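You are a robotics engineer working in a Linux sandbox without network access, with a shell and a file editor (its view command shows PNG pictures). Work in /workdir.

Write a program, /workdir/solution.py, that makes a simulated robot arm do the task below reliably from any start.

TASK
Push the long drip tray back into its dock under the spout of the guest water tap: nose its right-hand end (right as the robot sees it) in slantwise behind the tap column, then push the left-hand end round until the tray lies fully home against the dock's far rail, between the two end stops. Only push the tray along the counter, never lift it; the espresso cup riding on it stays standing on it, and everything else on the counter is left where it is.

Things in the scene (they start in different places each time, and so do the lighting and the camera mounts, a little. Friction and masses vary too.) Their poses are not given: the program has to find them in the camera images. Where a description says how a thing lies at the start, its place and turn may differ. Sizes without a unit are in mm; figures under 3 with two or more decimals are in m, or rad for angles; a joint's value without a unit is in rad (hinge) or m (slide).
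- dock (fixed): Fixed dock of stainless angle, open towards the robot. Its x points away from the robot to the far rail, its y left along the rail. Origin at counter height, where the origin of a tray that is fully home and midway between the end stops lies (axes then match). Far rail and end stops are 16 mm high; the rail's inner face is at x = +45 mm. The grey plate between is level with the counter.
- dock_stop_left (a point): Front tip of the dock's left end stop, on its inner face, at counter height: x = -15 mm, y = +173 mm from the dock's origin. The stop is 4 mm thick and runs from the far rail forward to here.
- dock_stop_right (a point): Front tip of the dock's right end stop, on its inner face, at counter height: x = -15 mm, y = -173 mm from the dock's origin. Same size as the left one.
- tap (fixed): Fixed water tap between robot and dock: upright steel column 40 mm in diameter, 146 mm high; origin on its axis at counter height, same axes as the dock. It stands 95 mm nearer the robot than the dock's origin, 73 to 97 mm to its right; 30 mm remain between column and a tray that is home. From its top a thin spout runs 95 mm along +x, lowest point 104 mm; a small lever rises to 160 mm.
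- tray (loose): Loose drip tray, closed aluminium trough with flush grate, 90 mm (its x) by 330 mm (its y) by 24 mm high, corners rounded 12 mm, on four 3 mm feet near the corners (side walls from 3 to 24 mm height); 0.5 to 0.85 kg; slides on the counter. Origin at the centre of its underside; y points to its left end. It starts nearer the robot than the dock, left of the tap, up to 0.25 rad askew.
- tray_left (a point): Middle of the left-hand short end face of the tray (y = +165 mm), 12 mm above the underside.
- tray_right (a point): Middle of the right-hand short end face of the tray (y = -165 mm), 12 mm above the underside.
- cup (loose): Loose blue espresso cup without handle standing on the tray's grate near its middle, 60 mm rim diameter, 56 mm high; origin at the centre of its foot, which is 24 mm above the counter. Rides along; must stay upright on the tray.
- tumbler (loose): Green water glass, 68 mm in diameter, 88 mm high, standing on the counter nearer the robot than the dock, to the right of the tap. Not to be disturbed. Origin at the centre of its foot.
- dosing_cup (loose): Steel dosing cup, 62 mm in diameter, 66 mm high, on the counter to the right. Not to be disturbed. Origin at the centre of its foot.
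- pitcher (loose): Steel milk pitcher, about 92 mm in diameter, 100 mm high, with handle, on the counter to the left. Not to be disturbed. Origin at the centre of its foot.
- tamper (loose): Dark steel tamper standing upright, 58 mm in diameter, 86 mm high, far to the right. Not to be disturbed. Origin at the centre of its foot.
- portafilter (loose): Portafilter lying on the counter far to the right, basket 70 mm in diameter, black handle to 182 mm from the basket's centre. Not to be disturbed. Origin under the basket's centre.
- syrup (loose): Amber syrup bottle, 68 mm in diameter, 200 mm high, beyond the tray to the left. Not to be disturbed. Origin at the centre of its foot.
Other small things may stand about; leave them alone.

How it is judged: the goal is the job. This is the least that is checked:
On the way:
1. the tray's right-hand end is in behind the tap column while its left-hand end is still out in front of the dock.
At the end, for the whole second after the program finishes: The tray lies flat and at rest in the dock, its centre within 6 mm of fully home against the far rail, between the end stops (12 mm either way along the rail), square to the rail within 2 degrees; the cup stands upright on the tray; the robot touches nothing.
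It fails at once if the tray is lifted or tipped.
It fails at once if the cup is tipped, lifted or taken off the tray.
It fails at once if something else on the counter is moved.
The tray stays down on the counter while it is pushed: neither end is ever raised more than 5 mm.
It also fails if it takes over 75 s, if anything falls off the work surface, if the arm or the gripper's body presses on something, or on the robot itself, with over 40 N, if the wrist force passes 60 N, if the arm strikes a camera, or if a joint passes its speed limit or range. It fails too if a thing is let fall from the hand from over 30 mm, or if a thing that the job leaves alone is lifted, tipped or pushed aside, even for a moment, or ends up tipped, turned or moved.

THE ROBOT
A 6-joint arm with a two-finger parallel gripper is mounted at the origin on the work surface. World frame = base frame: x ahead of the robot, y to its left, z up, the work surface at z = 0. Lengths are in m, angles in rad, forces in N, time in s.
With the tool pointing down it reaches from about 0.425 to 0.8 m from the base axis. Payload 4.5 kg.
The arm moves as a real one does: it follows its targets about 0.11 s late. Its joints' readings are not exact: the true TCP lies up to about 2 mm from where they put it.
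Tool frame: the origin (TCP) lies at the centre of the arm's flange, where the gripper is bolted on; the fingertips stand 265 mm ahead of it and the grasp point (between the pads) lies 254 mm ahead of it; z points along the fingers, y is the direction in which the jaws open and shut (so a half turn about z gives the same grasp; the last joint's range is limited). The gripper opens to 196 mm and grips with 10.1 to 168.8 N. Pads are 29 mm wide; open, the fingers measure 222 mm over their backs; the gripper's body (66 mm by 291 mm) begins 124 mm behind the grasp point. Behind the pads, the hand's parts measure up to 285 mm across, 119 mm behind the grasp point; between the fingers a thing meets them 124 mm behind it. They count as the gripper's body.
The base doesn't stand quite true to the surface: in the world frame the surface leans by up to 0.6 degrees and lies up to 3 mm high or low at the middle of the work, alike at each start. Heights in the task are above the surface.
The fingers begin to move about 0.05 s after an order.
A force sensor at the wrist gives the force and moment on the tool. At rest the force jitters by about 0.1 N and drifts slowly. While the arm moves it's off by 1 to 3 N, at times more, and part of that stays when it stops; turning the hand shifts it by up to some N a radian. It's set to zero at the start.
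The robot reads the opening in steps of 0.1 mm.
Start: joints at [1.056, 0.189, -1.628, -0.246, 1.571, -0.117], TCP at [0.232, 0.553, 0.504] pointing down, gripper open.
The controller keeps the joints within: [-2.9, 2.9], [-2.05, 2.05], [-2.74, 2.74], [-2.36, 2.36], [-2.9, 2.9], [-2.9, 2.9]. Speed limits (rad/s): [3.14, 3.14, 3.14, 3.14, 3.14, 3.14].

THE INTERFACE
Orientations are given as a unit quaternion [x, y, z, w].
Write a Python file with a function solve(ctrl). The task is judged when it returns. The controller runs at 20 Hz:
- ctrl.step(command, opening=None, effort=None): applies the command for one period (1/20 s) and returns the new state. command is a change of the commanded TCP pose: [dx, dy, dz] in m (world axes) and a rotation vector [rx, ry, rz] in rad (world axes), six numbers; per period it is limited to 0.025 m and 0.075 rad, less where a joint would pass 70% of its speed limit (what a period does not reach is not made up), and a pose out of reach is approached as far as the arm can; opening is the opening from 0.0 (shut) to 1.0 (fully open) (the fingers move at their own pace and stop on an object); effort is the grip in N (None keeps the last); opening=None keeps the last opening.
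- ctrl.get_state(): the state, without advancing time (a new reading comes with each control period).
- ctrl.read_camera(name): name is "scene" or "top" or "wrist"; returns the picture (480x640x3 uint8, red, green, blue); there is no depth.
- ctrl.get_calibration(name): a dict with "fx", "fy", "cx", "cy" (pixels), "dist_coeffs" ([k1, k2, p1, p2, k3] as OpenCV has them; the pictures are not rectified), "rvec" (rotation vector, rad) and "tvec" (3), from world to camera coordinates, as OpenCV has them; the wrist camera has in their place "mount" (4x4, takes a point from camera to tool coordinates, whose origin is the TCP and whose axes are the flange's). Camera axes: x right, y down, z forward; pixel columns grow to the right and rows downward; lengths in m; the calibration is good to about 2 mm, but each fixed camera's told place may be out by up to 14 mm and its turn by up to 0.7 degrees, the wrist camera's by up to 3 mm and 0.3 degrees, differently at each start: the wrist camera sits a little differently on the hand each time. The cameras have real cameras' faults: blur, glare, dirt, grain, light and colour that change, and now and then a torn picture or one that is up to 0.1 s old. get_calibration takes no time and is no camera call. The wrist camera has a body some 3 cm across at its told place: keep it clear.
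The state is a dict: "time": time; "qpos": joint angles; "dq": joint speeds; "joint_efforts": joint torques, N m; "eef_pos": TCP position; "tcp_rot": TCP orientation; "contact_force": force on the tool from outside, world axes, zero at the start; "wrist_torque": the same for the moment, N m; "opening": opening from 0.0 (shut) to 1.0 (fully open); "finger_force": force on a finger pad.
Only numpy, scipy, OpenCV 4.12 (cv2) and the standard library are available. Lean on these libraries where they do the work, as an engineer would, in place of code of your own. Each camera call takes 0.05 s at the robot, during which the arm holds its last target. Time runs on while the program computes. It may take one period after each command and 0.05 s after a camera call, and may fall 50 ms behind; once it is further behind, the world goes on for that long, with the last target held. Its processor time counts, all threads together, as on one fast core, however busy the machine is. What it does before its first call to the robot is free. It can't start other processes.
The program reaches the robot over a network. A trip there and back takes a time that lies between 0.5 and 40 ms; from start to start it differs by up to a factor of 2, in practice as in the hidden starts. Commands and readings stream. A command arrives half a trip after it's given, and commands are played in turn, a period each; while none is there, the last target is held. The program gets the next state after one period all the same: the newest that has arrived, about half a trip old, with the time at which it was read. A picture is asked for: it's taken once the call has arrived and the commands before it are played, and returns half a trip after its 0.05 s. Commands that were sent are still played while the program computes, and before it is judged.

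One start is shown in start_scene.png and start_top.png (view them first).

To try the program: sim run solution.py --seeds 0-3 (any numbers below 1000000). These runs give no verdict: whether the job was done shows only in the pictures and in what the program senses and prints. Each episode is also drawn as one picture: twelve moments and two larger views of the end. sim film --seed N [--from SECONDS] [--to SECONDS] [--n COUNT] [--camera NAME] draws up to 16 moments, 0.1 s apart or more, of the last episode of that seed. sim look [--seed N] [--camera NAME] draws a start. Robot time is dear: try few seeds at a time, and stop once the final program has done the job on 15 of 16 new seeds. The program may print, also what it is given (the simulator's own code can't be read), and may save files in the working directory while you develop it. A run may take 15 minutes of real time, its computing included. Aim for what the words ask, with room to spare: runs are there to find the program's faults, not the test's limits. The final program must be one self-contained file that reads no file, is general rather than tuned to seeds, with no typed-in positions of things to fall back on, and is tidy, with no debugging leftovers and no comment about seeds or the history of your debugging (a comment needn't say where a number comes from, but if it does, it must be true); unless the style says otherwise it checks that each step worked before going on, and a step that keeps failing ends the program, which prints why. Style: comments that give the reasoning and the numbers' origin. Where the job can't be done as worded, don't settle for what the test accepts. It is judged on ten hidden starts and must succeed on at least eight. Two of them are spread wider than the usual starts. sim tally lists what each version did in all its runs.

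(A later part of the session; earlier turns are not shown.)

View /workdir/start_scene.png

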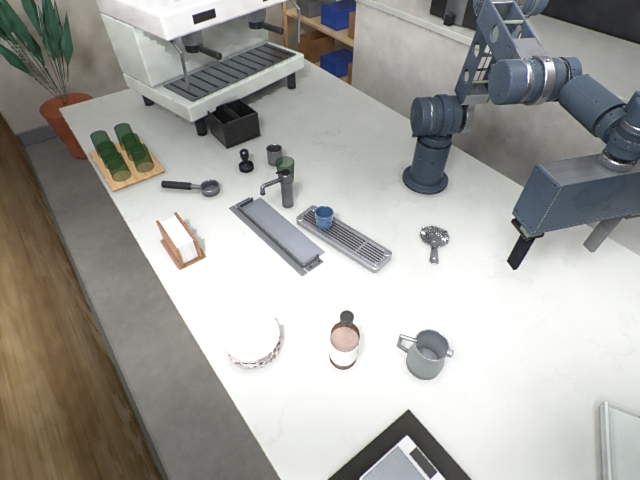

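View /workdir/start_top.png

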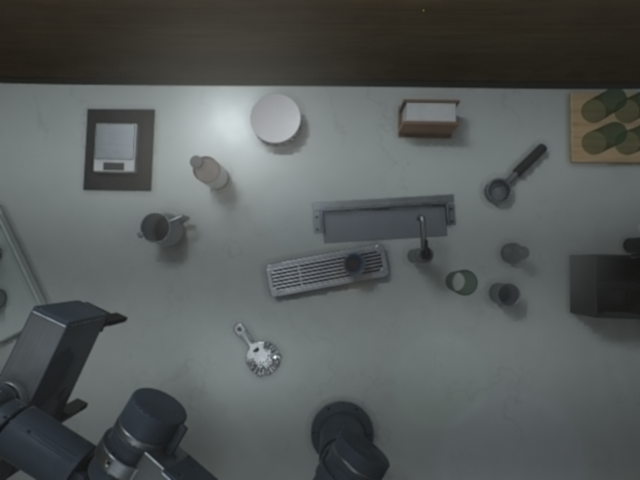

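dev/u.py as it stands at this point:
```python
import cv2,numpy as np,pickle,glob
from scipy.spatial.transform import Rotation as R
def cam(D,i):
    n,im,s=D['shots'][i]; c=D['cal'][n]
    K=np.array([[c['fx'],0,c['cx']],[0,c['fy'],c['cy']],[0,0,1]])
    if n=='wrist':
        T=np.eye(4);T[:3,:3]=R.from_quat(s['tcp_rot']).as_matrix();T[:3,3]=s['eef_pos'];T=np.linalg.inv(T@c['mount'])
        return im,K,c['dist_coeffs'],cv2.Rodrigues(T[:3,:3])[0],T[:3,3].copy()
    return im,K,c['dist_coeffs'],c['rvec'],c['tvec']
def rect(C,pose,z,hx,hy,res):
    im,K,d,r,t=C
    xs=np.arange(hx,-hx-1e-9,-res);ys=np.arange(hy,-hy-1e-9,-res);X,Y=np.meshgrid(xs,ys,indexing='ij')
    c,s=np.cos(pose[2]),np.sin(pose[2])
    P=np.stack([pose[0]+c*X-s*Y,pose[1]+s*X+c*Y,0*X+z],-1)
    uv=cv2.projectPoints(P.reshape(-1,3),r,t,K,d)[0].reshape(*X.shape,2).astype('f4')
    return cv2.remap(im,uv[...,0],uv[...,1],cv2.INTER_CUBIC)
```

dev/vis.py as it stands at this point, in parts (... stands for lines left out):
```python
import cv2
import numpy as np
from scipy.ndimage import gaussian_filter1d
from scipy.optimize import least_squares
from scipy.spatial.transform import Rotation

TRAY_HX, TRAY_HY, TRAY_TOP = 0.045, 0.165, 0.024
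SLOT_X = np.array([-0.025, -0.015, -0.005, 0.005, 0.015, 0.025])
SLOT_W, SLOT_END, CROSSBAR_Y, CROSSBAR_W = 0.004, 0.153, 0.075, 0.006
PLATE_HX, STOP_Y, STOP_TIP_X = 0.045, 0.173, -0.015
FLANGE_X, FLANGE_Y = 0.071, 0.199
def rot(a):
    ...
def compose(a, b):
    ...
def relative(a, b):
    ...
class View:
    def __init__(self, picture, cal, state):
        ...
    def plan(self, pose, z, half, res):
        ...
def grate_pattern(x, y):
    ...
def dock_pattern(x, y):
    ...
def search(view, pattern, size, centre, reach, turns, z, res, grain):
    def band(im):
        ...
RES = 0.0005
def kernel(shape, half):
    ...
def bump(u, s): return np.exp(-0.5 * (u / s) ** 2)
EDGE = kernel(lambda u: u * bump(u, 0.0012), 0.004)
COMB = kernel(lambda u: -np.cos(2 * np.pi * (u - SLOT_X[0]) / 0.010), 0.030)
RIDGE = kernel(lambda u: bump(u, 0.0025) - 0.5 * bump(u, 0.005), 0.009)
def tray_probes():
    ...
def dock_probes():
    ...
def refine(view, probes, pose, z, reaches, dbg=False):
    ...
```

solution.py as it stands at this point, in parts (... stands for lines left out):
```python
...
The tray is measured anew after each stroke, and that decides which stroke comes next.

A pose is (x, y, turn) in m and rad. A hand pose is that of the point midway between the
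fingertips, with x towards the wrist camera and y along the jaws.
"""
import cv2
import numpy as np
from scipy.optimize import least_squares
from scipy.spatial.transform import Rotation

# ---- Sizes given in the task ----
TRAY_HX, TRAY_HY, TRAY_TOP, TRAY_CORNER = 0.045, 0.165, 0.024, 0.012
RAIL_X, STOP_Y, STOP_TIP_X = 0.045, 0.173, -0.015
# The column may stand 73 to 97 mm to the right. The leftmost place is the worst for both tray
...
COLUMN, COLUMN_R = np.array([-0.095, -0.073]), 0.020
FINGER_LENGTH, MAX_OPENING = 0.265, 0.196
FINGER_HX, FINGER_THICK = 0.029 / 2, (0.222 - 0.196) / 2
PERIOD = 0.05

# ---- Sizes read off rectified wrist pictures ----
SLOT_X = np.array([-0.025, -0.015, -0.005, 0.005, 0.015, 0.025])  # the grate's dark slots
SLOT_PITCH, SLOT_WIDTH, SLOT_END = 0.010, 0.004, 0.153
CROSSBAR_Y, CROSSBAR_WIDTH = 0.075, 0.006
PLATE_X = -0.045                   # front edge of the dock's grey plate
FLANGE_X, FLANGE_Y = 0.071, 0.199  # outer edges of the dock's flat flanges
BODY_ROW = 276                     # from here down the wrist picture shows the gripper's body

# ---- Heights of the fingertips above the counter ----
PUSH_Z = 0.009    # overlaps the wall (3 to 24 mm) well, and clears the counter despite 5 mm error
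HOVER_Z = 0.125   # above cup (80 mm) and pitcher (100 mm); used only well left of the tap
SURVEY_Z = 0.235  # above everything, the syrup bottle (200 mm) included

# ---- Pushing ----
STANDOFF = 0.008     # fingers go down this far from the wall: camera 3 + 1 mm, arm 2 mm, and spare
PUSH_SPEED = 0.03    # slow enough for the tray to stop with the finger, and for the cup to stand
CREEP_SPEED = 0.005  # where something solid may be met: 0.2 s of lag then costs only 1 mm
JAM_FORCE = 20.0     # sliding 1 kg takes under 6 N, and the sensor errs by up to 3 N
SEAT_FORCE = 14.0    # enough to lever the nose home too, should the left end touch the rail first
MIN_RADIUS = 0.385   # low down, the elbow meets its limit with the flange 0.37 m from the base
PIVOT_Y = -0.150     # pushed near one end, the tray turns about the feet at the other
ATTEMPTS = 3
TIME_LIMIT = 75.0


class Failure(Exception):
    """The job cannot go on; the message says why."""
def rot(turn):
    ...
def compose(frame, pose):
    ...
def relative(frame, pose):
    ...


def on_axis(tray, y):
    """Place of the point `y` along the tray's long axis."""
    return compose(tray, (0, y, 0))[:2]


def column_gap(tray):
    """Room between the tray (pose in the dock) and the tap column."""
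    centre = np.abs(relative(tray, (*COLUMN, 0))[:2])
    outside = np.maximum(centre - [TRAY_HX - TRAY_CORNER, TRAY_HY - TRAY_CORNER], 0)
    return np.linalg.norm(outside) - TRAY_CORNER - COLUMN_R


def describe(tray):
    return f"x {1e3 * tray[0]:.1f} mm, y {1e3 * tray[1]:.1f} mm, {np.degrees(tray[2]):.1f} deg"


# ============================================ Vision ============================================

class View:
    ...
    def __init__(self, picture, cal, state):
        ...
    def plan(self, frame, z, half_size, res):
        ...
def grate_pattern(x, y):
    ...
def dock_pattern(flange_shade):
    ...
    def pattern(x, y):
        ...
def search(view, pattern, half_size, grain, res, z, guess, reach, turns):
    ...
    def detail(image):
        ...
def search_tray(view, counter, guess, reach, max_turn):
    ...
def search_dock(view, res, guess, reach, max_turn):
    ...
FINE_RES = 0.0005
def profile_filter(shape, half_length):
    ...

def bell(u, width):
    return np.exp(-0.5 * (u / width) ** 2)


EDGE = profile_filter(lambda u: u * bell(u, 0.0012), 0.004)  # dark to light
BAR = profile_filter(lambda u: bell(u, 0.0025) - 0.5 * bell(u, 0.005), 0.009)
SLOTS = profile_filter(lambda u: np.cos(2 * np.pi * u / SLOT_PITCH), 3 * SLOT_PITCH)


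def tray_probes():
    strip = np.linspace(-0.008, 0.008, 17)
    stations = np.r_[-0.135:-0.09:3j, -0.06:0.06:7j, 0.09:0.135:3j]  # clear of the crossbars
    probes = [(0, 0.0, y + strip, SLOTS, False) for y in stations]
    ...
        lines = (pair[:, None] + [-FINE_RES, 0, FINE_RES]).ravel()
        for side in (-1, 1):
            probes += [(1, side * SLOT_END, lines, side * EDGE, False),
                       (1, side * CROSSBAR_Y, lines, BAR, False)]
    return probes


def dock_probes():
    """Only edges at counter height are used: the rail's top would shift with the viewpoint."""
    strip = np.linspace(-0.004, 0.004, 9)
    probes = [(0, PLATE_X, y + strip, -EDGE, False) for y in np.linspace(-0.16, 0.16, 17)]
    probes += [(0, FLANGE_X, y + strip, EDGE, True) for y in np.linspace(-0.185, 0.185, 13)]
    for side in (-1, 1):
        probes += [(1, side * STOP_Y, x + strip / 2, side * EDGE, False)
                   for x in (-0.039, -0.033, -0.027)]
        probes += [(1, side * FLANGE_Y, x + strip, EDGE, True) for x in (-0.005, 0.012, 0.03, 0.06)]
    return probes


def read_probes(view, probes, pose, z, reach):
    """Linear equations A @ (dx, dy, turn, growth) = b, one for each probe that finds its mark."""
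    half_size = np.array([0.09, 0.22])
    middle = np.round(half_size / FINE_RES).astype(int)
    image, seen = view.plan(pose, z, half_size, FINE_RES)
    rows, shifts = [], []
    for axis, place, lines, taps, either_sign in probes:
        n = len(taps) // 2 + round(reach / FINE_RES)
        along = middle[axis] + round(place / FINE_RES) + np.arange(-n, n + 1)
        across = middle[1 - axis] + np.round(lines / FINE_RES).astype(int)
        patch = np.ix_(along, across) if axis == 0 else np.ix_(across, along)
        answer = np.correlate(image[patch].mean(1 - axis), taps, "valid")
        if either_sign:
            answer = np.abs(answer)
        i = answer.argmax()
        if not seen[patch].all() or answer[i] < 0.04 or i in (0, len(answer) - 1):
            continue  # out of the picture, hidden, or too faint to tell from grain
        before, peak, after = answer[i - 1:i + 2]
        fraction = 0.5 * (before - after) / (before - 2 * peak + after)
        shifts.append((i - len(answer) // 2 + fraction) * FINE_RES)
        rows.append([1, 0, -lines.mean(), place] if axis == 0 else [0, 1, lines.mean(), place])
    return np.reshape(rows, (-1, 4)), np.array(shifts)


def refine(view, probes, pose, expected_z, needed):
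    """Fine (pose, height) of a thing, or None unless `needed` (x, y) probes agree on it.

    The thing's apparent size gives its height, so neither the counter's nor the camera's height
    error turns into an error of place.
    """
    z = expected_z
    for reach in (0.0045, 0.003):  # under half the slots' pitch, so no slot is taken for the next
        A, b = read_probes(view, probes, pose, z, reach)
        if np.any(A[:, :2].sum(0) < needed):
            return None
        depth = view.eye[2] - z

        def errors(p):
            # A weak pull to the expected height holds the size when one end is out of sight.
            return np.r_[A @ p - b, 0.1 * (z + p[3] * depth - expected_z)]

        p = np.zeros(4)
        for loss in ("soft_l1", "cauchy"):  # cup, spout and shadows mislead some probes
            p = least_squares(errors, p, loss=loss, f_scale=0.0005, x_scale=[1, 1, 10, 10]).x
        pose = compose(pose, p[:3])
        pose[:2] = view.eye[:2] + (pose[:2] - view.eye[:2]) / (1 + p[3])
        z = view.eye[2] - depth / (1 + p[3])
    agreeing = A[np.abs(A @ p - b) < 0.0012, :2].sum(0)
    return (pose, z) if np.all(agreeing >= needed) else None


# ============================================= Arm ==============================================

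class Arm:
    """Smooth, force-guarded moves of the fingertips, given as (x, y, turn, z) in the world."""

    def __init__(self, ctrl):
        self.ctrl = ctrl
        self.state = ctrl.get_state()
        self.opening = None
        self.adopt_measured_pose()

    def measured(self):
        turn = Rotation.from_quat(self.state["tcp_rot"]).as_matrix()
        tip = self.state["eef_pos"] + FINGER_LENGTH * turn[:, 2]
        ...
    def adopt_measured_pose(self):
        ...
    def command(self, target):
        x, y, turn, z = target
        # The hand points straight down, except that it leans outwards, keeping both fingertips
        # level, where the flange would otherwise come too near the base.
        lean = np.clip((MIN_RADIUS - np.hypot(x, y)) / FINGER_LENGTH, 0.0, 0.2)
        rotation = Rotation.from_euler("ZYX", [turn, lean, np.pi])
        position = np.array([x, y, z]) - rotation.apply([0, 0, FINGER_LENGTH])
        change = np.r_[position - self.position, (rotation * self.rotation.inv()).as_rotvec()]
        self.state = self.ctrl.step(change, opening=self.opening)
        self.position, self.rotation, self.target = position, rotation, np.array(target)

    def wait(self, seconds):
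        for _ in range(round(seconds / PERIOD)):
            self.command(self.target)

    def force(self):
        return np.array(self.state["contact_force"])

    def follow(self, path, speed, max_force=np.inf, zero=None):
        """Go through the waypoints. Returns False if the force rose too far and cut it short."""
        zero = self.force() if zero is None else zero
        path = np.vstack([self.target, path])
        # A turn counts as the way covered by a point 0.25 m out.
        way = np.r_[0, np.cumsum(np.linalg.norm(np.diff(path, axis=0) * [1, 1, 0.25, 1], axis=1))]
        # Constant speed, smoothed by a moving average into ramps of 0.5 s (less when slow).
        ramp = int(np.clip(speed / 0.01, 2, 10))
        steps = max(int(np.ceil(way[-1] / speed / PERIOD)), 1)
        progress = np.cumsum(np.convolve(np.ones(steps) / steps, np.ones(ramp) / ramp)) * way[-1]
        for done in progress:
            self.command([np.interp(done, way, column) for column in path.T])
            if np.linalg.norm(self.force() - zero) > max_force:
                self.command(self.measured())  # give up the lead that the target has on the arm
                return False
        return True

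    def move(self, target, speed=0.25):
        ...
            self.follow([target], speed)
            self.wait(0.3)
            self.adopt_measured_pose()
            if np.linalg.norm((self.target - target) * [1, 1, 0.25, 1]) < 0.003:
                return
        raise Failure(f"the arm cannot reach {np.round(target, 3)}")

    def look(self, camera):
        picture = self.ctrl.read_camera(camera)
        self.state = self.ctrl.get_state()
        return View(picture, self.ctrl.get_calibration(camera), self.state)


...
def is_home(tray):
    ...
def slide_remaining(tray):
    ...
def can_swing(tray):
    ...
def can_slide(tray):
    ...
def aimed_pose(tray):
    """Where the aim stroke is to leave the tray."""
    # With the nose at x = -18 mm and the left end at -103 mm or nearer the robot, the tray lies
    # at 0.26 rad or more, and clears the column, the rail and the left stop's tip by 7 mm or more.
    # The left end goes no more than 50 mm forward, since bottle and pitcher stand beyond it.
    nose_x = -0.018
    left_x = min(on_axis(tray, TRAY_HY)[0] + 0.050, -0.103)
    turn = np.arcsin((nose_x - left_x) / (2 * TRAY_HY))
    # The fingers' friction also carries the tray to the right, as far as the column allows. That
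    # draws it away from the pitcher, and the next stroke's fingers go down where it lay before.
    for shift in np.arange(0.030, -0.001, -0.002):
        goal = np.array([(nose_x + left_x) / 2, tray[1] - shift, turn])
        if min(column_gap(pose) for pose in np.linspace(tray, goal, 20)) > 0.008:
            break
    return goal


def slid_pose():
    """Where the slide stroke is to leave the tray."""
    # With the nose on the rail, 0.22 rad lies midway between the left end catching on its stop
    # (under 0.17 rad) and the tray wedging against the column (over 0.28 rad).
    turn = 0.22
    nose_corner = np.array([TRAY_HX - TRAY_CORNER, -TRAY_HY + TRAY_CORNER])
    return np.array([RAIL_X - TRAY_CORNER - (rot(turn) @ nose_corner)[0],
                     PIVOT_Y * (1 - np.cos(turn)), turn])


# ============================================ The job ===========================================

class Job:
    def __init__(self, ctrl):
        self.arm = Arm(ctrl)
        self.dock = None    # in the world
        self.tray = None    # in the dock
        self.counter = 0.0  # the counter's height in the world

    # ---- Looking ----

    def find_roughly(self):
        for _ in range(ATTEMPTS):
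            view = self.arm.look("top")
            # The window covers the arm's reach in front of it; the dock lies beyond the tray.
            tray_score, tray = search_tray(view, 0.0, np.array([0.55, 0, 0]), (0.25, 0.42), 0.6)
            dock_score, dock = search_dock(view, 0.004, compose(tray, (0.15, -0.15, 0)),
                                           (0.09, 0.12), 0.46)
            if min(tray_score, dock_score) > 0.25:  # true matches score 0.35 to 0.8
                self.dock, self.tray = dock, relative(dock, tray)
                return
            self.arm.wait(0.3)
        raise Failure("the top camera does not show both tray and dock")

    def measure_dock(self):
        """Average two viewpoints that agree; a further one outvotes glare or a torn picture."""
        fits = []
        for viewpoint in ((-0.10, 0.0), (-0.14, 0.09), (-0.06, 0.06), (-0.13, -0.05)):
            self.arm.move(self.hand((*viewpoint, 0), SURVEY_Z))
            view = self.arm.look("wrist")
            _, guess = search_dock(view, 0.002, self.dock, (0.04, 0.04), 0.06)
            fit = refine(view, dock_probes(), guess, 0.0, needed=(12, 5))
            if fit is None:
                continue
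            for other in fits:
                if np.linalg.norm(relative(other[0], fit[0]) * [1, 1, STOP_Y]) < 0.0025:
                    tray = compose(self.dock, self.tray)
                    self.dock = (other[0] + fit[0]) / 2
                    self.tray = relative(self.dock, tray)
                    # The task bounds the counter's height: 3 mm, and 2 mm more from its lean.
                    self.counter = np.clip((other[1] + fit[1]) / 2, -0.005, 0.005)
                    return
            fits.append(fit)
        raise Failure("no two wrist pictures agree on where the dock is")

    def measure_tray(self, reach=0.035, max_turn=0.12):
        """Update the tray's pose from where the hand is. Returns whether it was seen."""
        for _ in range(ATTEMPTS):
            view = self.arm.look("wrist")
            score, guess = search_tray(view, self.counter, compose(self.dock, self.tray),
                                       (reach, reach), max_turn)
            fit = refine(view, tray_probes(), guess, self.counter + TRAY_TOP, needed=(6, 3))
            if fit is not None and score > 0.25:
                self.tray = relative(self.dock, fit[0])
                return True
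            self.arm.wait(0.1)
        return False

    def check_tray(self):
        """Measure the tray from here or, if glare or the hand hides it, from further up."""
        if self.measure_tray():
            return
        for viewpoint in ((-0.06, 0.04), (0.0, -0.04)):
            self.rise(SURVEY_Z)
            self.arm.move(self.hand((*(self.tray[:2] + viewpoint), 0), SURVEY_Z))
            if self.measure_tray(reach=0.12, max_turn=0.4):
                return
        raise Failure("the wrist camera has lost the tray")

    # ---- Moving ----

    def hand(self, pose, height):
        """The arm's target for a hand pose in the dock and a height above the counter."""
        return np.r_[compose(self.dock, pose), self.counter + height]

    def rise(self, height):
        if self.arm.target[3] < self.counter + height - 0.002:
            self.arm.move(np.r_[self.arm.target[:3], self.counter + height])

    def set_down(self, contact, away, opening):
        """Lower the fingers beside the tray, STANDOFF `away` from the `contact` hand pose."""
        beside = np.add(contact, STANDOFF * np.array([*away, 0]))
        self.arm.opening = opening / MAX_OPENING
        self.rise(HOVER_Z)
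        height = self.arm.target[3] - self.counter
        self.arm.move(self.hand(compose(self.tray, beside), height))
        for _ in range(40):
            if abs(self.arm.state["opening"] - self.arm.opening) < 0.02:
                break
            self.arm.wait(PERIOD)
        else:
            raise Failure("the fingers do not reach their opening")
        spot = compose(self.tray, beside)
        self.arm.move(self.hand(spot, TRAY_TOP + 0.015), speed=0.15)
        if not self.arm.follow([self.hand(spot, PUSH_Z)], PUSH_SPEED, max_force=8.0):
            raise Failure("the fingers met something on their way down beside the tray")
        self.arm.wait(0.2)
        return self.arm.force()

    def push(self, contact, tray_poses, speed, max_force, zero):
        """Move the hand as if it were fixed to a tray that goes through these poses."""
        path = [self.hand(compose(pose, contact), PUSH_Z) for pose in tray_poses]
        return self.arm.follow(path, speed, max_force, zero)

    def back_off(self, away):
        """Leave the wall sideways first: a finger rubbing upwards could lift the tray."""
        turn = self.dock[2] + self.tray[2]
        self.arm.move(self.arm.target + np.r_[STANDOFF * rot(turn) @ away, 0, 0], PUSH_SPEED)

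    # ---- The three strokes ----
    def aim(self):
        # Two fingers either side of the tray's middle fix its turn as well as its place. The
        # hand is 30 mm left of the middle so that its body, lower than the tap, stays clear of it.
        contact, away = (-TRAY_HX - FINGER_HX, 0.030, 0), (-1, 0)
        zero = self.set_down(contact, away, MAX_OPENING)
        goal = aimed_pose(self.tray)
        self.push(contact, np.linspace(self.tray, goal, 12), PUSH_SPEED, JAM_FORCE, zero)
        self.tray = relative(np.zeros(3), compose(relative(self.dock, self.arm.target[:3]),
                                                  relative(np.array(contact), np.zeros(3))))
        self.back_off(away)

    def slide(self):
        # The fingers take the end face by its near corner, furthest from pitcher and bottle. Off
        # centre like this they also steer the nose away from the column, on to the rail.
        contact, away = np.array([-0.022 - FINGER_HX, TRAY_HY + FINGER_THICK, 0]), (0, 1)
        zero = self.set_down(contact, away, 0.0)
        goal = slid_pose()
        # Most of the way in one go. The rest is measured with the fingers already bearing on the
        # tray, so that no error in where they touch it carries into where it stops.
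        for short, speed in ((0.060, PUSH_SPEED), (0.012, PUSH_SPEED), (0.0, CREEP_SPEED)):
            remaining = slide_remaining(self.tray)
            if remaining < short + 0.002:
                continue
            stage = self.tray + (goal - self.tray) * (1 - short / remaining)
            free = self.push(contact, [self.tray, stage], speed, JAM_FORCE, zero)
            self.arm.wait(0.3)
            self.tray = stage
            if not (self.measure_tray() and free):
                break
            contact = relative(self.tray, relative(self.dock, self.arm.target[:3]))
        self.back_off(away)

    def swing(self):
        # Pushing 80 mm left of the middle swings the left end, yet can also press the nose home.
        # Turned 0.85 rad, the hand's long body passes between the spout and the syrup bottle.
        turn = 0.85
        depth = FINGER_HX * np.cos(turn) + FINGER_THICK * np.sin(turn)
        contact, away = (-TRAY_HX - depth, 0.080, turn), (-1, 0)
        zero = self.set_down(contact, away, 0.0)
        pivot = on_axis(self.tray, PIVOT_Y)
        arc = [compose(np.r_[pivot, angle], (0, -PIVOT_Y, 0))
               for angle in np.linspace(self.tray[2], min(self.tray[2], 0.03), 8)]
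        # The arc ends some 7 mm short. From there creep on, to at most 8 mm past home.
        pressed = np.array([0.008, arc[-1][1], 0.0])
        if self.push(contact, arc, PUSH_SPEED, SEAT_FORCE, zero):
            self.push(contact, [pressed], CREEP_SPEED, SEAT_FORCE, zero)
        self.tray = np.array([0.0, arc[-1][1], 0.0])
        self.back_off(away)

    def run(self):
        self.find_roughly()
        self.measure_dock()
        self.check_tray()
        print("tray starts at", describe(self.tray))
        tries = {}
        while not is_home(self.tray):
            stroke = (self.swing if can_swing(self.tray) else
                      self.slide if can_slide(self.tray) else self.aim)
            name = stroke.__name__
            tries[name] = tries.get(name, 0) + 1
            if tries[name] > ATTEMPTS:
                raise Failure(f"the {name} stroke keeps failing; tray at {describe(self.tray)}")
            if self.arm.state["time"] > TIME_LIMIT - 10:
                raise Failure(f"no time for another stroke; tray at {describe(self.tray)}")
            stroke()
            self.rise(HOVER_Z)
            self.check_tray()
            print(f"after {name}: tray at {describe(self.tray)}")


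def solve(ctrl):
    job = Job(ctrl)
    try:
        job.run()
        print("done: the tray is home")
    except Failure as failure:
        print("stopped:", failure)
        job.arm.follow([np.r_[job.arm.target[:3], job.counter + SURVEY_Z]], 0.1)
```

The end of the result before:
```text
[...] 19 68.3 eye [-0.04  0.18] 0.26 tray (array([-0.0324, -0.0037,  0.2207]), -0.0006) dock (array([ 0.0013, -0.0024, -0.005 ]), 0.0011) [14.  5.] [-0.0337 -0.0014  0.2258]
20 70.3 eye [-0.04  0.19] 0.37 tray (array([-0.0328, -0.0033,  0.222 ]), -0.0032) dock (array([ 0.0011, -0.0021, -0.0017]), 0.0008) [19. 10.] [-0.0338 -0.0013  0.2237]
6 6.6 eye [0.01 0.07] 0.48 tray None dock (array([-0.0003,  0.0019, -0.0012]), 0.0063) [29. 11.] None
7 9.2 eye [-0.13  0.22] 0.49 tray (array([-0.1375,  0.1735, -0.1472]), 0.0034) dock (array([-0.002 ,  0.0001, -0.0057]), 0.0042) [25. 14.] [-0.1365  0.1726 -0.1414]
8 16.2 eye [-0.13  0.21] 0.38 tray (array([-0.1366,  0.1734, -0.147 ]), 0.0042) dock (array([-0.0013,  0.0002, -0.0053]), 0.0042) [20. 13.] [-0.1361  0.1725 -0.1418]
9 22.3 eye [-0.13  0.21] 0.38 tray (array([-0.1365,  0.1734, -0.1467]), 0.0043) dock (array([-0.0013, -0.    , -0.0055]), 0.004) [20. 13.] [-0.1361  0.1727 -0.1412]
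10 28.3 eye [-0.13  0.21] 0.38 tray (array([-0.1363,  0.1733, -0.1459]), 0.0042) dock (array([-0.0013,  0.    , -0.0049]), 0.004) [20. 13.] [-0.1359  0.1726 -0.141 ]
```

```bash
cd /workdir; cat > dev/ed1.py <<'E'
s=open('solution.py').read()
def rep(a,b):
    global s
    assert s.count(a)==1,(s.count(a),a); s=s.replace(a,b)
def between(a,b,new):
    global s
    i=s.index(a); j=s.index(b,i); s=s[:i]+new+s[j:]
rep("PUSH_Z = 0.009    #","PUSH_Z = 0.010    #")
between("PUSH_SPEED =","MIN_RADIUS",'''PUSH_SPEED = 0.03    # slow enough for the tray to stop with the finger, and for the cup to stand
CREEP_SPEED = 0.006  # for making contact: the arm's 0.2 s of lag then cost only about 1 mm
PUSH_ACCEL = 0.05
JAM_FORCE = 25.0     # the tray slides at under 8 N; this leaves room to overshoot below 60 N
SEAT_FORCE = 16.0    # enough to lever the nose home too, should the left end touch the rail first
''')
between("def column_gap","def describe",'''def distance_from(tray, point):
    """How far a point lies outside the tray's rounded outline (negative within)."""
    place = np.abs(relative(tray, (*point, 0))[:2])
    outside = np.maximum(place - [TRAY_HX - TRAY_CORNER, TRAY_HY - TRAY_CORNER], 0)
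    return np.linalg.norm(outside) - TRAY_CORNER


''')
rep("min(column_gap(pose) for pose in np.linspace(tray, goal, 20)) > 0.008","min(distance_from(p, COLUMN) for p in np.linspace(tray, goal, 20)) > COLUMN_R + 0.008")
rep('''def dock_probes():
    """Only edges at counter height are used: the rail's top would shift with the viewpoint."""
    strip = np.linspace(-0.004, 0.004, 9)
    probes = [(0, PLATE_X, y + strip, -EDGE, False) for y in np.linspace(-0.16, 0.16, 17)]
''','''def dock_probes(tray):
    """Edges at counter height, away from the tray: the rail's top would shift with the view."""
    strip = np.linspace(-0.004, 0.004, 9)
    probes = [(0, PLATE_X, y + strip, -EDGE, False) for y in np.linspace(-0.16, 0.16, 17)]
''')
rep('''0.03, 0.06)]
    return probes
''','''0.03, 0.06)]
    return [(axis, place, lines, *rest) for axis, place, lines, *rest in probes
            if distance_from(tray, np.roll([place, lines.mean()], axis)) > 0.015]
''')
between("    def follow(self","    def look(self",'''    def route(self, waypoints):
        """Length of the way from here through the waypoints, and the target along it."""
        path = np.vstack([self.target, waypoints])
        way = np.r_[0, np.cumsum(np.linalg.norm(np.diff(path, axis=0) * self.METRIC, axis=1))]
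        return way[-1], lambda done: np.array([np.interp(done, way, axis) for axis in path.T])

    def glide(self, target, speed, max_force=np.inf):
        """Go straight to the target. Returns False if the force rose too far and cut it short."""
        zero = self.force()
        length, target_at = self.route([target])
        # Constant speed, smoothed by a moving average into ramps of 0.5 s (less when slow).
        ramp = int(np.clip(speed / 0.01, 2, 10))
        steps = max(int(np.ceil(length / speed / PERIOD)), 1)
        for share in np.cumsum(np.convolve(np.ones(steps) / steps, np.ones(ramp) / ramp)):
            self.command(target_at(share * length))
            if np.linalg.norm(self.force() - zero) > max_force:
                self.command(self.measured())  # give up the lead that the target has on the arm
                return False
        return True

    def move(self, target, speed=0.25):
        """A move through free air, checked on arrival."""
        for _ in range(2):
            self.glide(target, speed)
            self.wait(0.25)
            self.adopt_measured_pose()
            if np.linalg.norm((self.target - target) * self.METRIC) < 0.003:
                return
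        raise Failure(f"the arm cannot reach {np.round(target, 3)}")

    def push(self, waypoints, speed, max_force, zero, creep=0.0):
        """Push through the waypoints, the first `creep` m slowly. False if stopped by force.

        Under load the arm flexes so that the fingertips dip or rise by up to a millimetre. They
        grip the tray's wall too well to slip, and so would wedge the tray on to the counter or
        take its weight. Hence their height gives way to the vertical force.
        """
        length, target_at = self.route(waypoints)
        done, pace, height = 0.0, 0.0, self.target[3]
        level = waypoints[-1][3]
        while done < length:
            load = self.force() - zero
            if np.linalg.norm(load) > max_force:
                self.command(self.measured())
                return False
            # Bearing down with 0 to 2 N is harmless. The arm's stiffness, some 20 N/mm, makes
            # 0.012 mm/N a quarter of the error each period, about all that its lag allows.
            excess = load[2] - np.clip(load[2], 0.0, 2.0)
            height = np.clip(height + 0.012e-3 * excess, level - 0.002, level + 0.003)
            allowed = min(CREEP_SPEED if done < creep else speed,
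                          np.sqrt(2 * PUSH_ACCEL * (length - done)))
            allowed /= 1 + (max(excess, 0.0) / 3.0) ** 2  # while wedged, let the height catch up
            pace = max(min(pace + PUSH_ACCEL * PERIOD, allowed), 0.002)
            done += pace * PERIOD
            self.command(np.r_[target_at(done)[:3], height])
        return True

''')
rep('''in the world."""

    def __init__(self, ctrl):
        self.ctrl''','''in the world."""

    METRIC = np.array([1, 1, 0.25, 1])  # a turn counts as the way covered by a point 0.25 m out

    def __init__(self, ctrl):
        self.ctrl''')
between("    def measure_dock","    # ---- Moving",'''    def measure_dock(self):
        """Two viewpoints must agree; a further one outvotes glare or a torn picture."""
        fits = []
        for viewpoint in ((-0.13, 0.15), (-0.19, 0.07), (-0.12, 0.0), (-0.07, 0.08)):
            self.survey_from(viewpoint)
            view = self.arm.look("wrist")
            _, guess = search_dock(view, 0.002, self.dock, (0.04, 0.04), 0.06)
            fit = refine(view, dock_probes(self.tray), guess, 0.0, needed=(12, 5))
            if fit is None:
                continue
            for other in fits:
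                if np.linalg.norm(relative(other[0], fit[0]) * [1, 1, STOP_Y]) < 0.004:
                    self.dock = fit[0]
                    # The task bounds the counter's height: 3 mm, and 2 mm more from its lean.
                    self.counter = np.clip((other[1] + fit[1]) / 2, -0.005, 0.005)
                    return
            fits.append(fit)
        raise Failure("no two wrist pictures agree on where the dock is")

    def measure_tray(self, reach=0.035, max_turn=0.12):
        """Update the tray's pose from where the hand is. Returns whether it was seen."""
        for _ in range(2):
            view = self.arm.look("wrist")
            score, guess = search_tray(view, self.counter, compose(self.dock, self.tray),
                                       (reach, reach), max_turn)
            tray = refine(view, tray_probes(), guess, self.counter + TRAY_TOP, needed=(6, 3))
            if tray is not None and score > 0.25:
                # Errors of arm and camera move things by 2 to 3 mm from one viewpoint to the
                # next, but move them alike: so take the dock from this picture too, if it shows.
                dock = refine(view, dock_probes(relative(self.dock, tray[0])), self.dock,
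                              self.counter, needed=(10, 4))
                if dock is not None:
                    self.dock = dock[0]
                self.tray = relative(self.dock, tray[0])
                return True
            self.arm.wait(0.1)
        return False

    def check_tray(self):
        """Measure the tray from here or, if glare or the hand hides it, from further up."""
        if self.measure_tray():
            return
        for viewpoint in ((-0.06, 0.04), (0.0, -0.04)):
            self.survey_from(self.tray[:2] + viewpoint)
            if self.measure_tray(reach=0.12, max_turn=0.4):
                return
        raise Failure("the wrist camera has lost the tray")

''')
rep('''    def set_down(''','''    def survey_from(self, place):
        self.rise(SURVEY_Z)
        self.arm.move(self.hand((*place, 0), SURVEY_Z))

    def set_down(''')
between("        beside = np.add","    def back_off",'''        spot = compose(self.tray, np.add(contact, STANDOFF * np.array([*away, 0])))
        self.arm.opening = opening / MAX_OPENING
        self.rise(HOVER_Z)
        self.arm.move(self.hand(spot, self.arm.target[3] - self.counter))
        for _ in range(40):
            if abs(self.arm.state["opening"] - self.arm.opening) < 0.02:
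                break
            self.arm.wait(PERIOD)
        else:
            raise Failure("the fingers do not reach their opening")
        self.arm.move(self.hand(spot, TRAY_TOP + 0.010), speed=0.2)
        if not self.arm.glide(self.hand(spot, PUSH_Z), PUSH_SPEED, max_force=8.0):
            raise Failure("the fingers met something on their way down beside the tray")
        self.arm.wait(0.25)
        self.zero = self.arm.force()

    def push(self, contact, tray_poses, speed, max_force, first_touch=False):
        """Move the hand as if it were fixed to a tray that goes through these poses."""
        path = [self.hand(compose(pose, contact), PUSH_Z) for pose in tray_poses]
        creep = STANDOFF + 0.004 if first_touch else 0.0
        free = self.arm.push(path, speed, max_force, self.zero, creep)
        # Until it is measured, take the tray to have gone as far as the hand did.
        self.tray = compose(self.hand_in_dock(), relative(np.array(contact), np.zeros(3)))
        return free

    def hand_in_dock(self):
        return relative(self.dock, self.arm.target[:3])

''')
rep("height in the world\n","height in the world\n        self.zero = None    # the force reading with the fingers down but touching nothing\n")
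rep('''        self.arm.move(self.arm.target + np.r_[STANDOFF * rot(turn) @ away, 0, 0], PUSH_SPEED)
''','''        self.arm.move(self.arm.target + np.r_[STANDOFF * rot(turn) @ away, 0, 0], PUSH_SPEED)
''')
between("        zero = self.set_down(contact, away, MAX","    def slide(",'''        self.set_down(contact, away, MAX_OPENING)
        path = np.linspace(self.tray, aimed_pose(self.tray), 12)
        self.push(contact, path, PUSH_SPEED, JAM_FORCE, first_touch=True)
        self.back_off(away)
        self.rise(HOVER_Z)

''')
between("        zero = self.set_down(contact, away, 0.0)\n        goal","    def swing(",'''        self.set_down(contact, away, 0.0)
        goal = slid_pose()
        # In stages. After each the tray is measured with the fingers bearing on it, so that no
        # error in where they touch it carries into where it stops.
        first_touch = True
        for short, speed in ((0.060, PUSH_SPEED), (0.010, PUSH_SPEED), (0.0, CREEP_SPEED)):
            remaining = slide_remaining(self.tray)
            if remaining < short + 0.002:
                continue
            stage = self.tray + (goal - self.tray) * (1 - short / remaining)
            path = [self.tray, stage] if first_touch else [stage]
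            free = self.push(contact, path, speed, JAM_FORCE, first_touch)
            self.arm.wait(0.25)
            if not (self.measure_tray() and free):
                break
            contact, first_touch = relative(self.tray, self.hand_in_dock()), False
        self.back_off(away)
        self.rise(HOVER_Z)

''')
between("        zero = self.set_down(contact, away, 0.0)\n        pivot","    def run(",'''        self.set_down(contact, away, 0.0)
        pivot = on_axis(self.tray, PIVOT_Y)
        arc = [compose(np.r_[pivot, angle], (0, -PIVOT_Y, 0))
               for angle in np.linspace(self.tray[2], min(self.tray[2], 0.025), 8)]
        # The arc ends some 6 mm short. From there creep on until the rail is felt, or at most
        # 8 mm past home, which covers the camera's error and the arm's flex.
        if self.push(contact, arc, PUSH_SPEED, JAM_FORCE, first_touch=True):
            self.push(contact, [np.array([0.008, arc[-1][1], 0.0])], CREEP_SPEED, SEAT_FORCE)
        self.back_off(away)
        self.survey_from((-0.11, 0.03))

''')
rep("            stroke()\n            self.rise(HOVER_Z)\n","            stroke()\n")
rep("job.arm.follow([np.r_[job.arm.target[:3], job.counter + SURVEY_Z]], 0.1)","job.arm.glide(np.r_[job.arm.target[:3], job.counter + SURVEY_Z], 0.1)")
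open('solution.py','w').write(s)
m=open('dev/mk.sh').read()
m=m.replace("column_gap(s.tray)","distance_from(s.tray,COLUMN)-.02").replace("def p(s,c,tp,sp,mf,z):","def p(s,*a,**k):").replace("r=pu(s,c,tp,sp,mf,z); F=np.array([np.linalg.norm(l['contact_force']-z) for l in D['log'][n:]])","r=pu(s,*a,**k); V=np.array([l['contact_force']-s.zero for l in D['log'][n:]]); F=np.linalg.norm(V[:,:2],axis=1)").replace("'q3',","'Fz',V[:,2].min().round(1),np.median(V[:,2]).round(1),V[:,2].max().round(1),'dz',round(1e3*(s.arm.target[3]-s.counter-PUSH_Z),1),'q3',").replace("'col',","'dock',s.dock,'col',")
open('dev/mk.sh','w').write(m)
E
python3 dev/ed1.py && sh dev/mk.sh && sim run dev/rec.py --seeds 12
```

```text
seed 12: ran (8.7 s, 0.34 s of it while the program computed)
  peaks (forces smoothed over 0.04 s; joint_speed as a share of its limit): {'wrist_N': 1.28, 'joint_speed': 0.14}
  printed:
    stopped: no two wrist pictures agree on where the dock is
seed 12 drawn, picture: /workdir/pics/film_6_12.png
1 run
```

```bash
cd /workdir/dev; cat > t4.py <<'E'
import sys; sys.path.insert(0,'..')
from u import *
from solution import *
np.set_printoptions(precision=4,suppress=True,linewidth=200)
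D=pickle.load(open(sorted(glob.glob('../data/r_*'))[int(sys.argv[1])],'rb'))
n,im,s=D['shots'][0]; v=View(im,D['cal'][n],s)
s1,t=search_tray(v,0,np.array([.55,0,0]),(.25,.42),.6); s2,d=search_dock(v,.004,compose(t,(.15,-.15,0)),(.09,.12),.46); r=relative(d,t);print(s1,s2,d,r)
o=[]
for n,im,s in D['shots'][1:5]:
    v=View(im,D['cal'][n],s); sc,g=search_dock(v,.002,d,(.04,.04),.06)
    A,b=read_probes(v,dock_probes(r),g,0,.0045); print(sc,g,refine(v,dock_probes(r),g,0,(12,5)),A[:,:2].sum(0)); print((b*1e3).round(1))
    o.append(np.hstack([cv2.normalize(im[:300,:,1],None,0,255,cv2.NORM_MINMAX),cv2.resize(cv2.normalize(v.plan(g,0,(.1,.23),.001)[0],None,0,255,cv2.NORM_MINMAX).astype('u1')[::-1,::-1],(690,300))]))
cv2.imwrite('../m.png',np.vstack(o))
E
python3 t4.py 2
```

View /workdir/m.png

```text
0.7141766 0.63024205 [ 0.6483  0.0377 -0.08  ] [-0.1362  0.176  -0.16  ]
0.3983833 [ 0.6459  0.0138 -0.1   ] (array([ 0.6428,  0.0127, -0.0879]), np.float64(-0.0017199341064567664)) [25.  6.]
[-1.5 -1.8 -2.  -2.3 -2.4 -2.7 -2.8 -3.  -3.3 -3.5 -3.9 -3.9 -4.2 -1.  -1.5 -2.  -2.4 -2.9  1.2  0.3 -1.  -1.6 -2.2 -2.5 -3.2  0.5  0.  -0.5 -1.7 -1.7 -1.1]
0.3719831 [ 0.6512  0.0495 -0.08  ] None [22.  6.]
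[-4.2 -4.2 -4.2 -4.  -3.9 -3.6 -3.3 -3.4 -3.  -2.3 -1.9 -1.7 -1.4 -2.  -2.1 -2.1 -1.6 -1.4 -1.3 -1.  -0.4 -0.2 -2.9 -3.1 -3.7  0.2 -0.3 -0.3]
0.41789967 [ 0.6483  0.0377 -0.08  ] (array([ 0.6454,  0.034 , -0.0858]), np.float64(0.010269696736456002)) [28.  8.]
[-3.5 -3.3 -3.  -3.  -2.7 -2.8 -2.6 -2.3 -2.3 -2.1 -2.  -2.  -2.  -1.7 -1.6 -1.7 -4.   0.4  0.  -0.3 -0.6 -0.4 -0.1  0.4  0.7  1.1  1.5  2.   0.9  0.6 -0.7 -1.  -1.2  0.1  0.3  0.1]
0.44511473 [ 0.6451  0.0239 -0.08  ] None [29.  4.]
[-2.9 -2.2 -2.  -1.8 -1.5 -1.6 -1.4 -1.4 -1.4 -1.1 -1.4 -1.3 -1.1 -1.1 -1.  -1.  -2.2 -2.4 -2.1 -2.  -2.2  2.2  1.6  1.1  1.1  1.5  1.5  2.1  2.7  3.9  3.8  3.8 -3.3]
```

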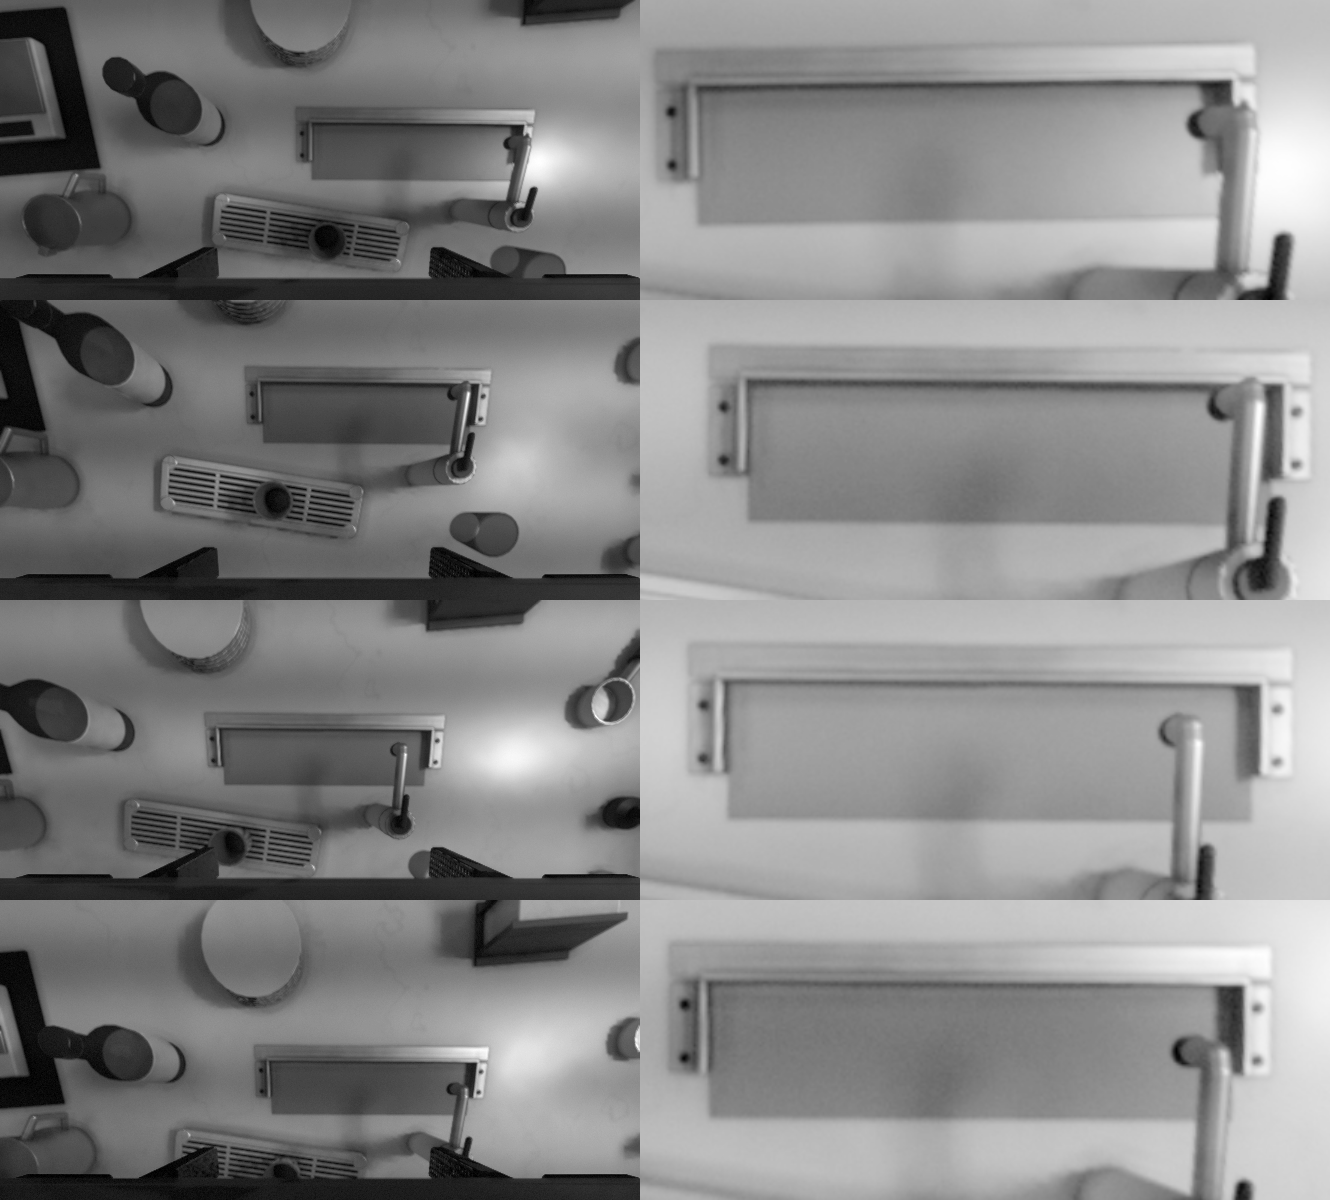

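```bash
cd /workdir; cat > dev/ed2.py <<'E'
exec(open('dev/ed1.py').read().split('rep("PUSH_Z')[0])
rep("BODY_ROW =","SCREW_X, SCREW_Y = (-0.006, 0.030), 0.190  # dark screw heads on the side flanges\nBODY_ROW =")
rep("SLOTS = profile","DOT = profile_filter(lambda u: 0.5 * bell(u, 0.004) - bell(u, 0.002), 0.007)\nSLOTS = profile")
rep("0.03, 0.06)]\n","0.03, 0.06)]\n        probes += [(1, side * SCREW_Y, x + strip / 2, DOT, False) for x in SCREW_X]\n")
between("def read_probes","def refine",'''def probe_answers(view, probes, pose, z, reach):
    """For each probe in view: its filter's answer at every shift within `reach`."""
    half_size = np.array([0.09, 0.21]) + reach
    middle = np.round(half_size / FINE_RES).astype(int)
    image, seen = view.plan(pose, z, half_size, FINE_RES)
    for axis, place, lines, taps, either_sign in probes:
        n = len(taps) // 2 + round(reach / FINE_RES)
        along = middle[axis] + round(place / FINE_RES) + np.arange(-n, n + 1)
        across = middle[1 - axis] + np.round(lines / FINE_RES).astype(int)
        patch = np.ix_(along, across) if axis == 0 else np.ix_(across, along)
        if seen[patch].all():
            answer = np.correlate(image[patch].mean(1 - axis), taps, "valid")
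            yield axis, place, lines.mean(), np.abs(answer) if either_sign else answer


def align_lengthwise(view, probes, pose, z, reach=0.04):
    """Slide the pose along its y to where most of the probes at the ends find their mark.

    The dock's long edges rule the pattern search, and along them an end stop's shadow can pass
    for the end of the plate.
    """
    votes = np.zeros(2 * round(reach / FINE_RES) + 1)
    for axis, _, _, answer in probe_answers(view, probes, pose, z, reach):
        if axis == 1:
            votes += np.clip(answer, 0.0, 0.12)  # capped, so a strong edge has only one vote
    best = gaussian_filter1d(votes, 0.0015 / FINE_RES).argmax()
    return compose(pose, (0, best * FINE_RES - reach, 0))


def read_probes(view, probes, pose, z, reach):
    """Linear equations A @ (dx, dy, turn, growth) = b, one for each probe that finds its mark."""
    rows, shifts = [], []
    for axis, place, across, answer in probe_answers(view, probes, pose, z, reach):
        i = answer.argmax()
        if answer[i] < 0.04 or i in (0, len(answer) - 1):
            continue  # hidden, or too faint to tell from grain
        before, peak, after = answer[i - 1:i + 2]
        fraction = 0.5 * (before - after) / (before - 2 * peak + after)
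        shifts.append((i - len(answer) // 2 + fraction) * FINE_RES)
        rows.append([1, 0, -across, place] if axis == 0 else [0, 1, across, place])
    return np.reshape(rows, (-1, 4)), np.array(shifts)


''')
rep("from scipy.optimize","from scipy.ndimage import gaussian_filter1d\nfrom scipy.optimize")
rep("((-0.13, 0.15), (-0.19, 0.07), (-0.12, 0.0), (-0.07, 0.08))","((-0.12, -0.02), (-0.19, 0.03), (-0.15, -0.07), (-0.07, 0.02))")
rep("        fits = []\n        for viewpoint","        fits = []\n        # From near the dock's middle line the spout hides neither end of it.\n        for viewpoint")
rep('''            fit = refine(view, dock_probes(self.tray), guess, 0.0, needed=(12, 5))
''','''            probes = dock_probes(self.tray)
            guess = align_lengthwise(view, probes, guess, 0.0)
            fit = refine(view, probes, guess, 0.0, needed=(12, 8))
''')
rep("needed=(10, 4))","needed=(10, 5))")
rep("for reach in (0.0045, 0.003):  # under half the slots' pitch, so no slot is taken for the next","for reach in (0.0045, 0.004, 0.003):  # under half the slots' pitch, so none passes for the next")
open('solution.py','w').write(s)
E
python3 dev/ed2.py; cd dev; cat > t5.py <<'E'
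import sys; sys.path.insert(0,'..')
from u import *
from solution import *
np.set_printoptions(precision=4,suppress=True,linewidth=250)
for f in sorted(glob.glob('../data/*.pkl'))[int(sys.argv[1]):]:
  D=pickle.load(open(f,'rb'))
  n,im,s=D['shots'][0]; v=View(im,D['cal'][n],s)
  s1,t=search_tray(v,0,np.array([.55,0,0]),(.25,.42),.6); s2,d=search_dock(v,.004,compose(t,(.15,-.15,0)),(.09,.12),.46); r=relative(d,t);print(f,s1,s2,d,r)
  for n,im,s in D['shots'][1:8]:
    if n!='wrist' or s['eef_pos'][2]<.49: continue
    v=View(im,D['cal'][n],s); sc,g=search_dock(v,.002,d,(.04,.04),.06); p=dock_probes(r); g2=align_lengthwise(v,p,g,0)
    F=refine(v,p,g2,0,(12,8)); print(' ',relative(d,np.r_[v.eye[:2],0])[:2].round(2),g,g2[1].round(4),F and (F[0],F[1].round(4)),end=' ')
    if F:
      A,b=read_probes(v,p,*F,.003); print((b[A[:,1]==1]*1e3).round(1),end='')
    print()
E
python3 t5.py 0
```

```text
../data/a_1799215392.pkl 0.64964867 0.7703629 [0.6769 0.1041 0.12  ] [-0.1295  0.1636  0.14  ]
  [-0.13  0.02] [0.6882 0.0933 0.12  ] 0.0918 (array([0.6847, 0.0918, 0.1145]), np.float64(0.0044)) [-0.1 -0.1  0.3 -0.1 -0.2  0.   0.   0.5  0.3 -0.5 -0.6 -0.7  0.1  0.2  0.2  0.3 -0.2  0. ]
  [-0.08 -0.14] [0.6882 0.0933 0.12  ] 0.0933 (array([0.685 , 0.0914, 0.116 ]), np.float64(0.0062)) [-0.1 -0.2 -0.1 -0.4 -0.2 -0.3 -0.3  0.6  0.4 -0.3 -0.3 -0.2  0.7  0.6  0.5  0.6  0.2  0.1]
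  [-0.21  0.03] [0.6902 0.0936 0.12  ] 0.0921 None 
../data/a_1799215394.pkl 0.5875342 0.5272019 [ 0.6119 -0.0743 -0.14  ] [-0.1264  0.1647  0.18  ]
  [-0.09  0.17] [ 0.6022 -0.0711 -0.12  ] -0.0711 (array([ 0.6012, -0.0695, -0.1265]), np.float64(0.0027)) [ 0.4 -0.1 -0.8  0.7  0.7  1.   0.8 -0.1 -0.  -0.6 -0.2 -0.2  0.   0.1  0.1  0.3 -1.2 -0.8]
  [0.   0.03] [ 0.6027 -0.0671 -0.12  ] -0.0696 (array([ 0.6019, -0.0689, -0.1242]), np.float64(0.0057)) [ 0.5  0.8  0.6 -0.1 -0.3  0.  -0.2  1.6  1.8 -0.7 -0.6 -1.   1.4  0.2 -0.1  0.3 -1.1 -1.1]
  [-0.17  0.16] [ 0.6046 -0.0692 -0.14  ] -0.0702 (array([ 0.6012, -0.0694, -0.1278]), np.float64(0.002)) [ 0.8  0.4  0.4 -0.   0.1  0.6  0.2 -0.6 -0.4 -0.5 -0.5 -0.2 -0.   0.1  0.   0.6 -1.2 -1.1]
../data/r_1799217080.6.pkl 0.5875342 0.5272019 [ 0.6119 -0.0743 -0.14  ] [-0.1264  0.1647  0.18  ]
  [-0.03  0.  ] [ 0.6027 -0.0671 -0.12  ] -0.0691 (array([ 0.6018, -0.069 , -0.1253]), np.float64(0.005)) [ 0.6  0.6  0.2 -0.4 -0.1 -0.1 -0.1  1.6  1.5 -0.1 -0.3 -0.3  1.   0.7  0.8 -0.6 -0.6]
  [-0.07  0.09] [ 0.6045 -0.0694 -0.12  ] -0.0698 (array([ 0.6016, -0.0687, -0.1265]), np.float64(0.0031)) [ 0.3  0.1 -0.1 -0.2 -0.1  0.2  0.1  0.8  0.6 -0.6 -0.4 -0.4  0.3  0.2 -0.   0.3 -0.5 -0.7]
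  [-0.07  0.09] [ 0.6045 -0.0694 -0.12  ] -0.0698 (array([ 0.6016, -0.0687, -0.1266]), np.float64(0.003)) [ 0.1  0.   0.1 -0.1 -0.2  0.2  0.1  0.6  0.6 -0.6 -0.3 -0.4  0.2  0.2 -0.   0.4 -0.5 -0.6]
../data/r_1799217190.9.pkl 0.7141766 0.63024205 [ 0.6483  0.0377 -0.08  ] [-0.1362  0.176  -0.16  ]
  [-0.03  0.  ] [ 0.6483  0.0377 -0.08  ] 0.0332 (array([ 0.6457,  0.0354, -0.0864]), np.float64(0.0072)) [-0.4 -0.4  0.1 -0.1  0.2 -0.   0.4  0.7  0.8 -1.1 -1.3 -1.4  0.3 -0.2  0.1  0.3 -2.2 -2.4]
  [-0.07  0.09] [ 0.6481  0.0357 -0.08  ] 0.0362 (array([ 0.6454,  0.0368, -0.087 ]), np.float64(-0.0018)) [ 0.6  0.1 -0.1 -0.2  0.  -1.5 -1.5 -1.6  0.   0.1  0.2  0.7 -2.  -1.9]
  [0.01 0.07] [ 0.6451  0.0239 -0.08  ] 0.0329 (array([ 0.6451,  0.0349, -0.0871]), np.float64(0.0044)) [-0.9 -0.8 -0.6 -0.2  0.4  0.1  0.1  0.2  0.4 -0.3  0.  -0.   1.1  1.6  1.3  1.5 -0.8 -0.8]
  [0.01 0.07] [ 0.6451  0.0239 -0.08  ] 0.0329 (array([ 0.6453,  0.0354, -0.087 ]), np.float64(0.0055)) [-0.9 -0.6 -0.3 -0.1  0.4  0.2  0.3  0.2  0.5 -1.1 -1.  -0.6 -0.   0.7  0.4  0.5 -1.8 -1.8]
  [0.01 0.07] [ 0.6451  0.0239 -0.08  ] 0.0329 (array([ 0.645 ,  0.0349, -0.0872]), np.float64(0.0042)) [-0.7 -0.6 -0.6 -0.2  0.4  0.1  0.1  0.2  0.5 -0.1 -0.   0.1  1.1  1.7  1.5  1.6 -0.7 -0.8]
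  [0.01 0.07] [ 0.6451  0.0239 -0.08  ] 0.0329 (array([ 0.6451,  0.0349, -0.0872]), np.float64(0.0043)) [-0.9 -1.  -0.6 -0.2  0.3  0.1  0.2  0.2  0.4 -0.1 -0.3  0.1  1.   1.6  1.4  1.6 -0.9 -0.7]
  [-0.13  0.22] [ 0.6493  0.0275 -0.1   ] 0.031 None 
../data/r_1799217464.0.pkl 0.7141766 0.63024205 [ 0.6483  0.0377 -0.08  ] [-0.1362  0.176  -0.16  ]
  [-0.06  0.15] [ 0.6459  0.0138 -0.1   ] 0.0347 (array([ 0.6443,  0.0337, -0.0903]), np.float64(0.0041)) [-0.4 -1.7  1.6  1.4 -0.3 -0.1 -0.   0.1  1.3  1.4  1.1  2.  -0.8 -0.6]
  [-0.12  0.07] [ 0.6512  0.0495 -0.08  ] 0.0325 (array([ 0.6449,  0.0352, -0.0875]), np.float64(0.0054)) [-0.   0.3 -0.   0.2  0.2  0.2 -1.  -0.9 -0.9  0.1  0.3 -0.1  0.  -1.9 -1.5]
  [-0.05  0.  ] [ 0.6483  0.0377 -0.08  ] 0.0327 (array([ 0.6456,  0.0353, -0.086 ]), np.float64(0.0071)) [-0.3 -0.2  0.1  0.   0.1  0.   0.1  0.8  0.7 -0.9 -1.1 -1.3  0.1 -0.1  0.2  0.2 -2.2 -2.2]
  [-0.    0.08] [ 0.6451  0.0239 -0.08  ] 0.0324 (array([ 0.6449,  0.0347, -0.0863]), np.float64(0.0039)) [-1.  -1.2 -1.3 -0.1  0.5  0.2  0.2 -0.1 -0.  -0.2  0.1  0.1  1.1  1.3  1.6  1.8 -0.7 -0.6]
```

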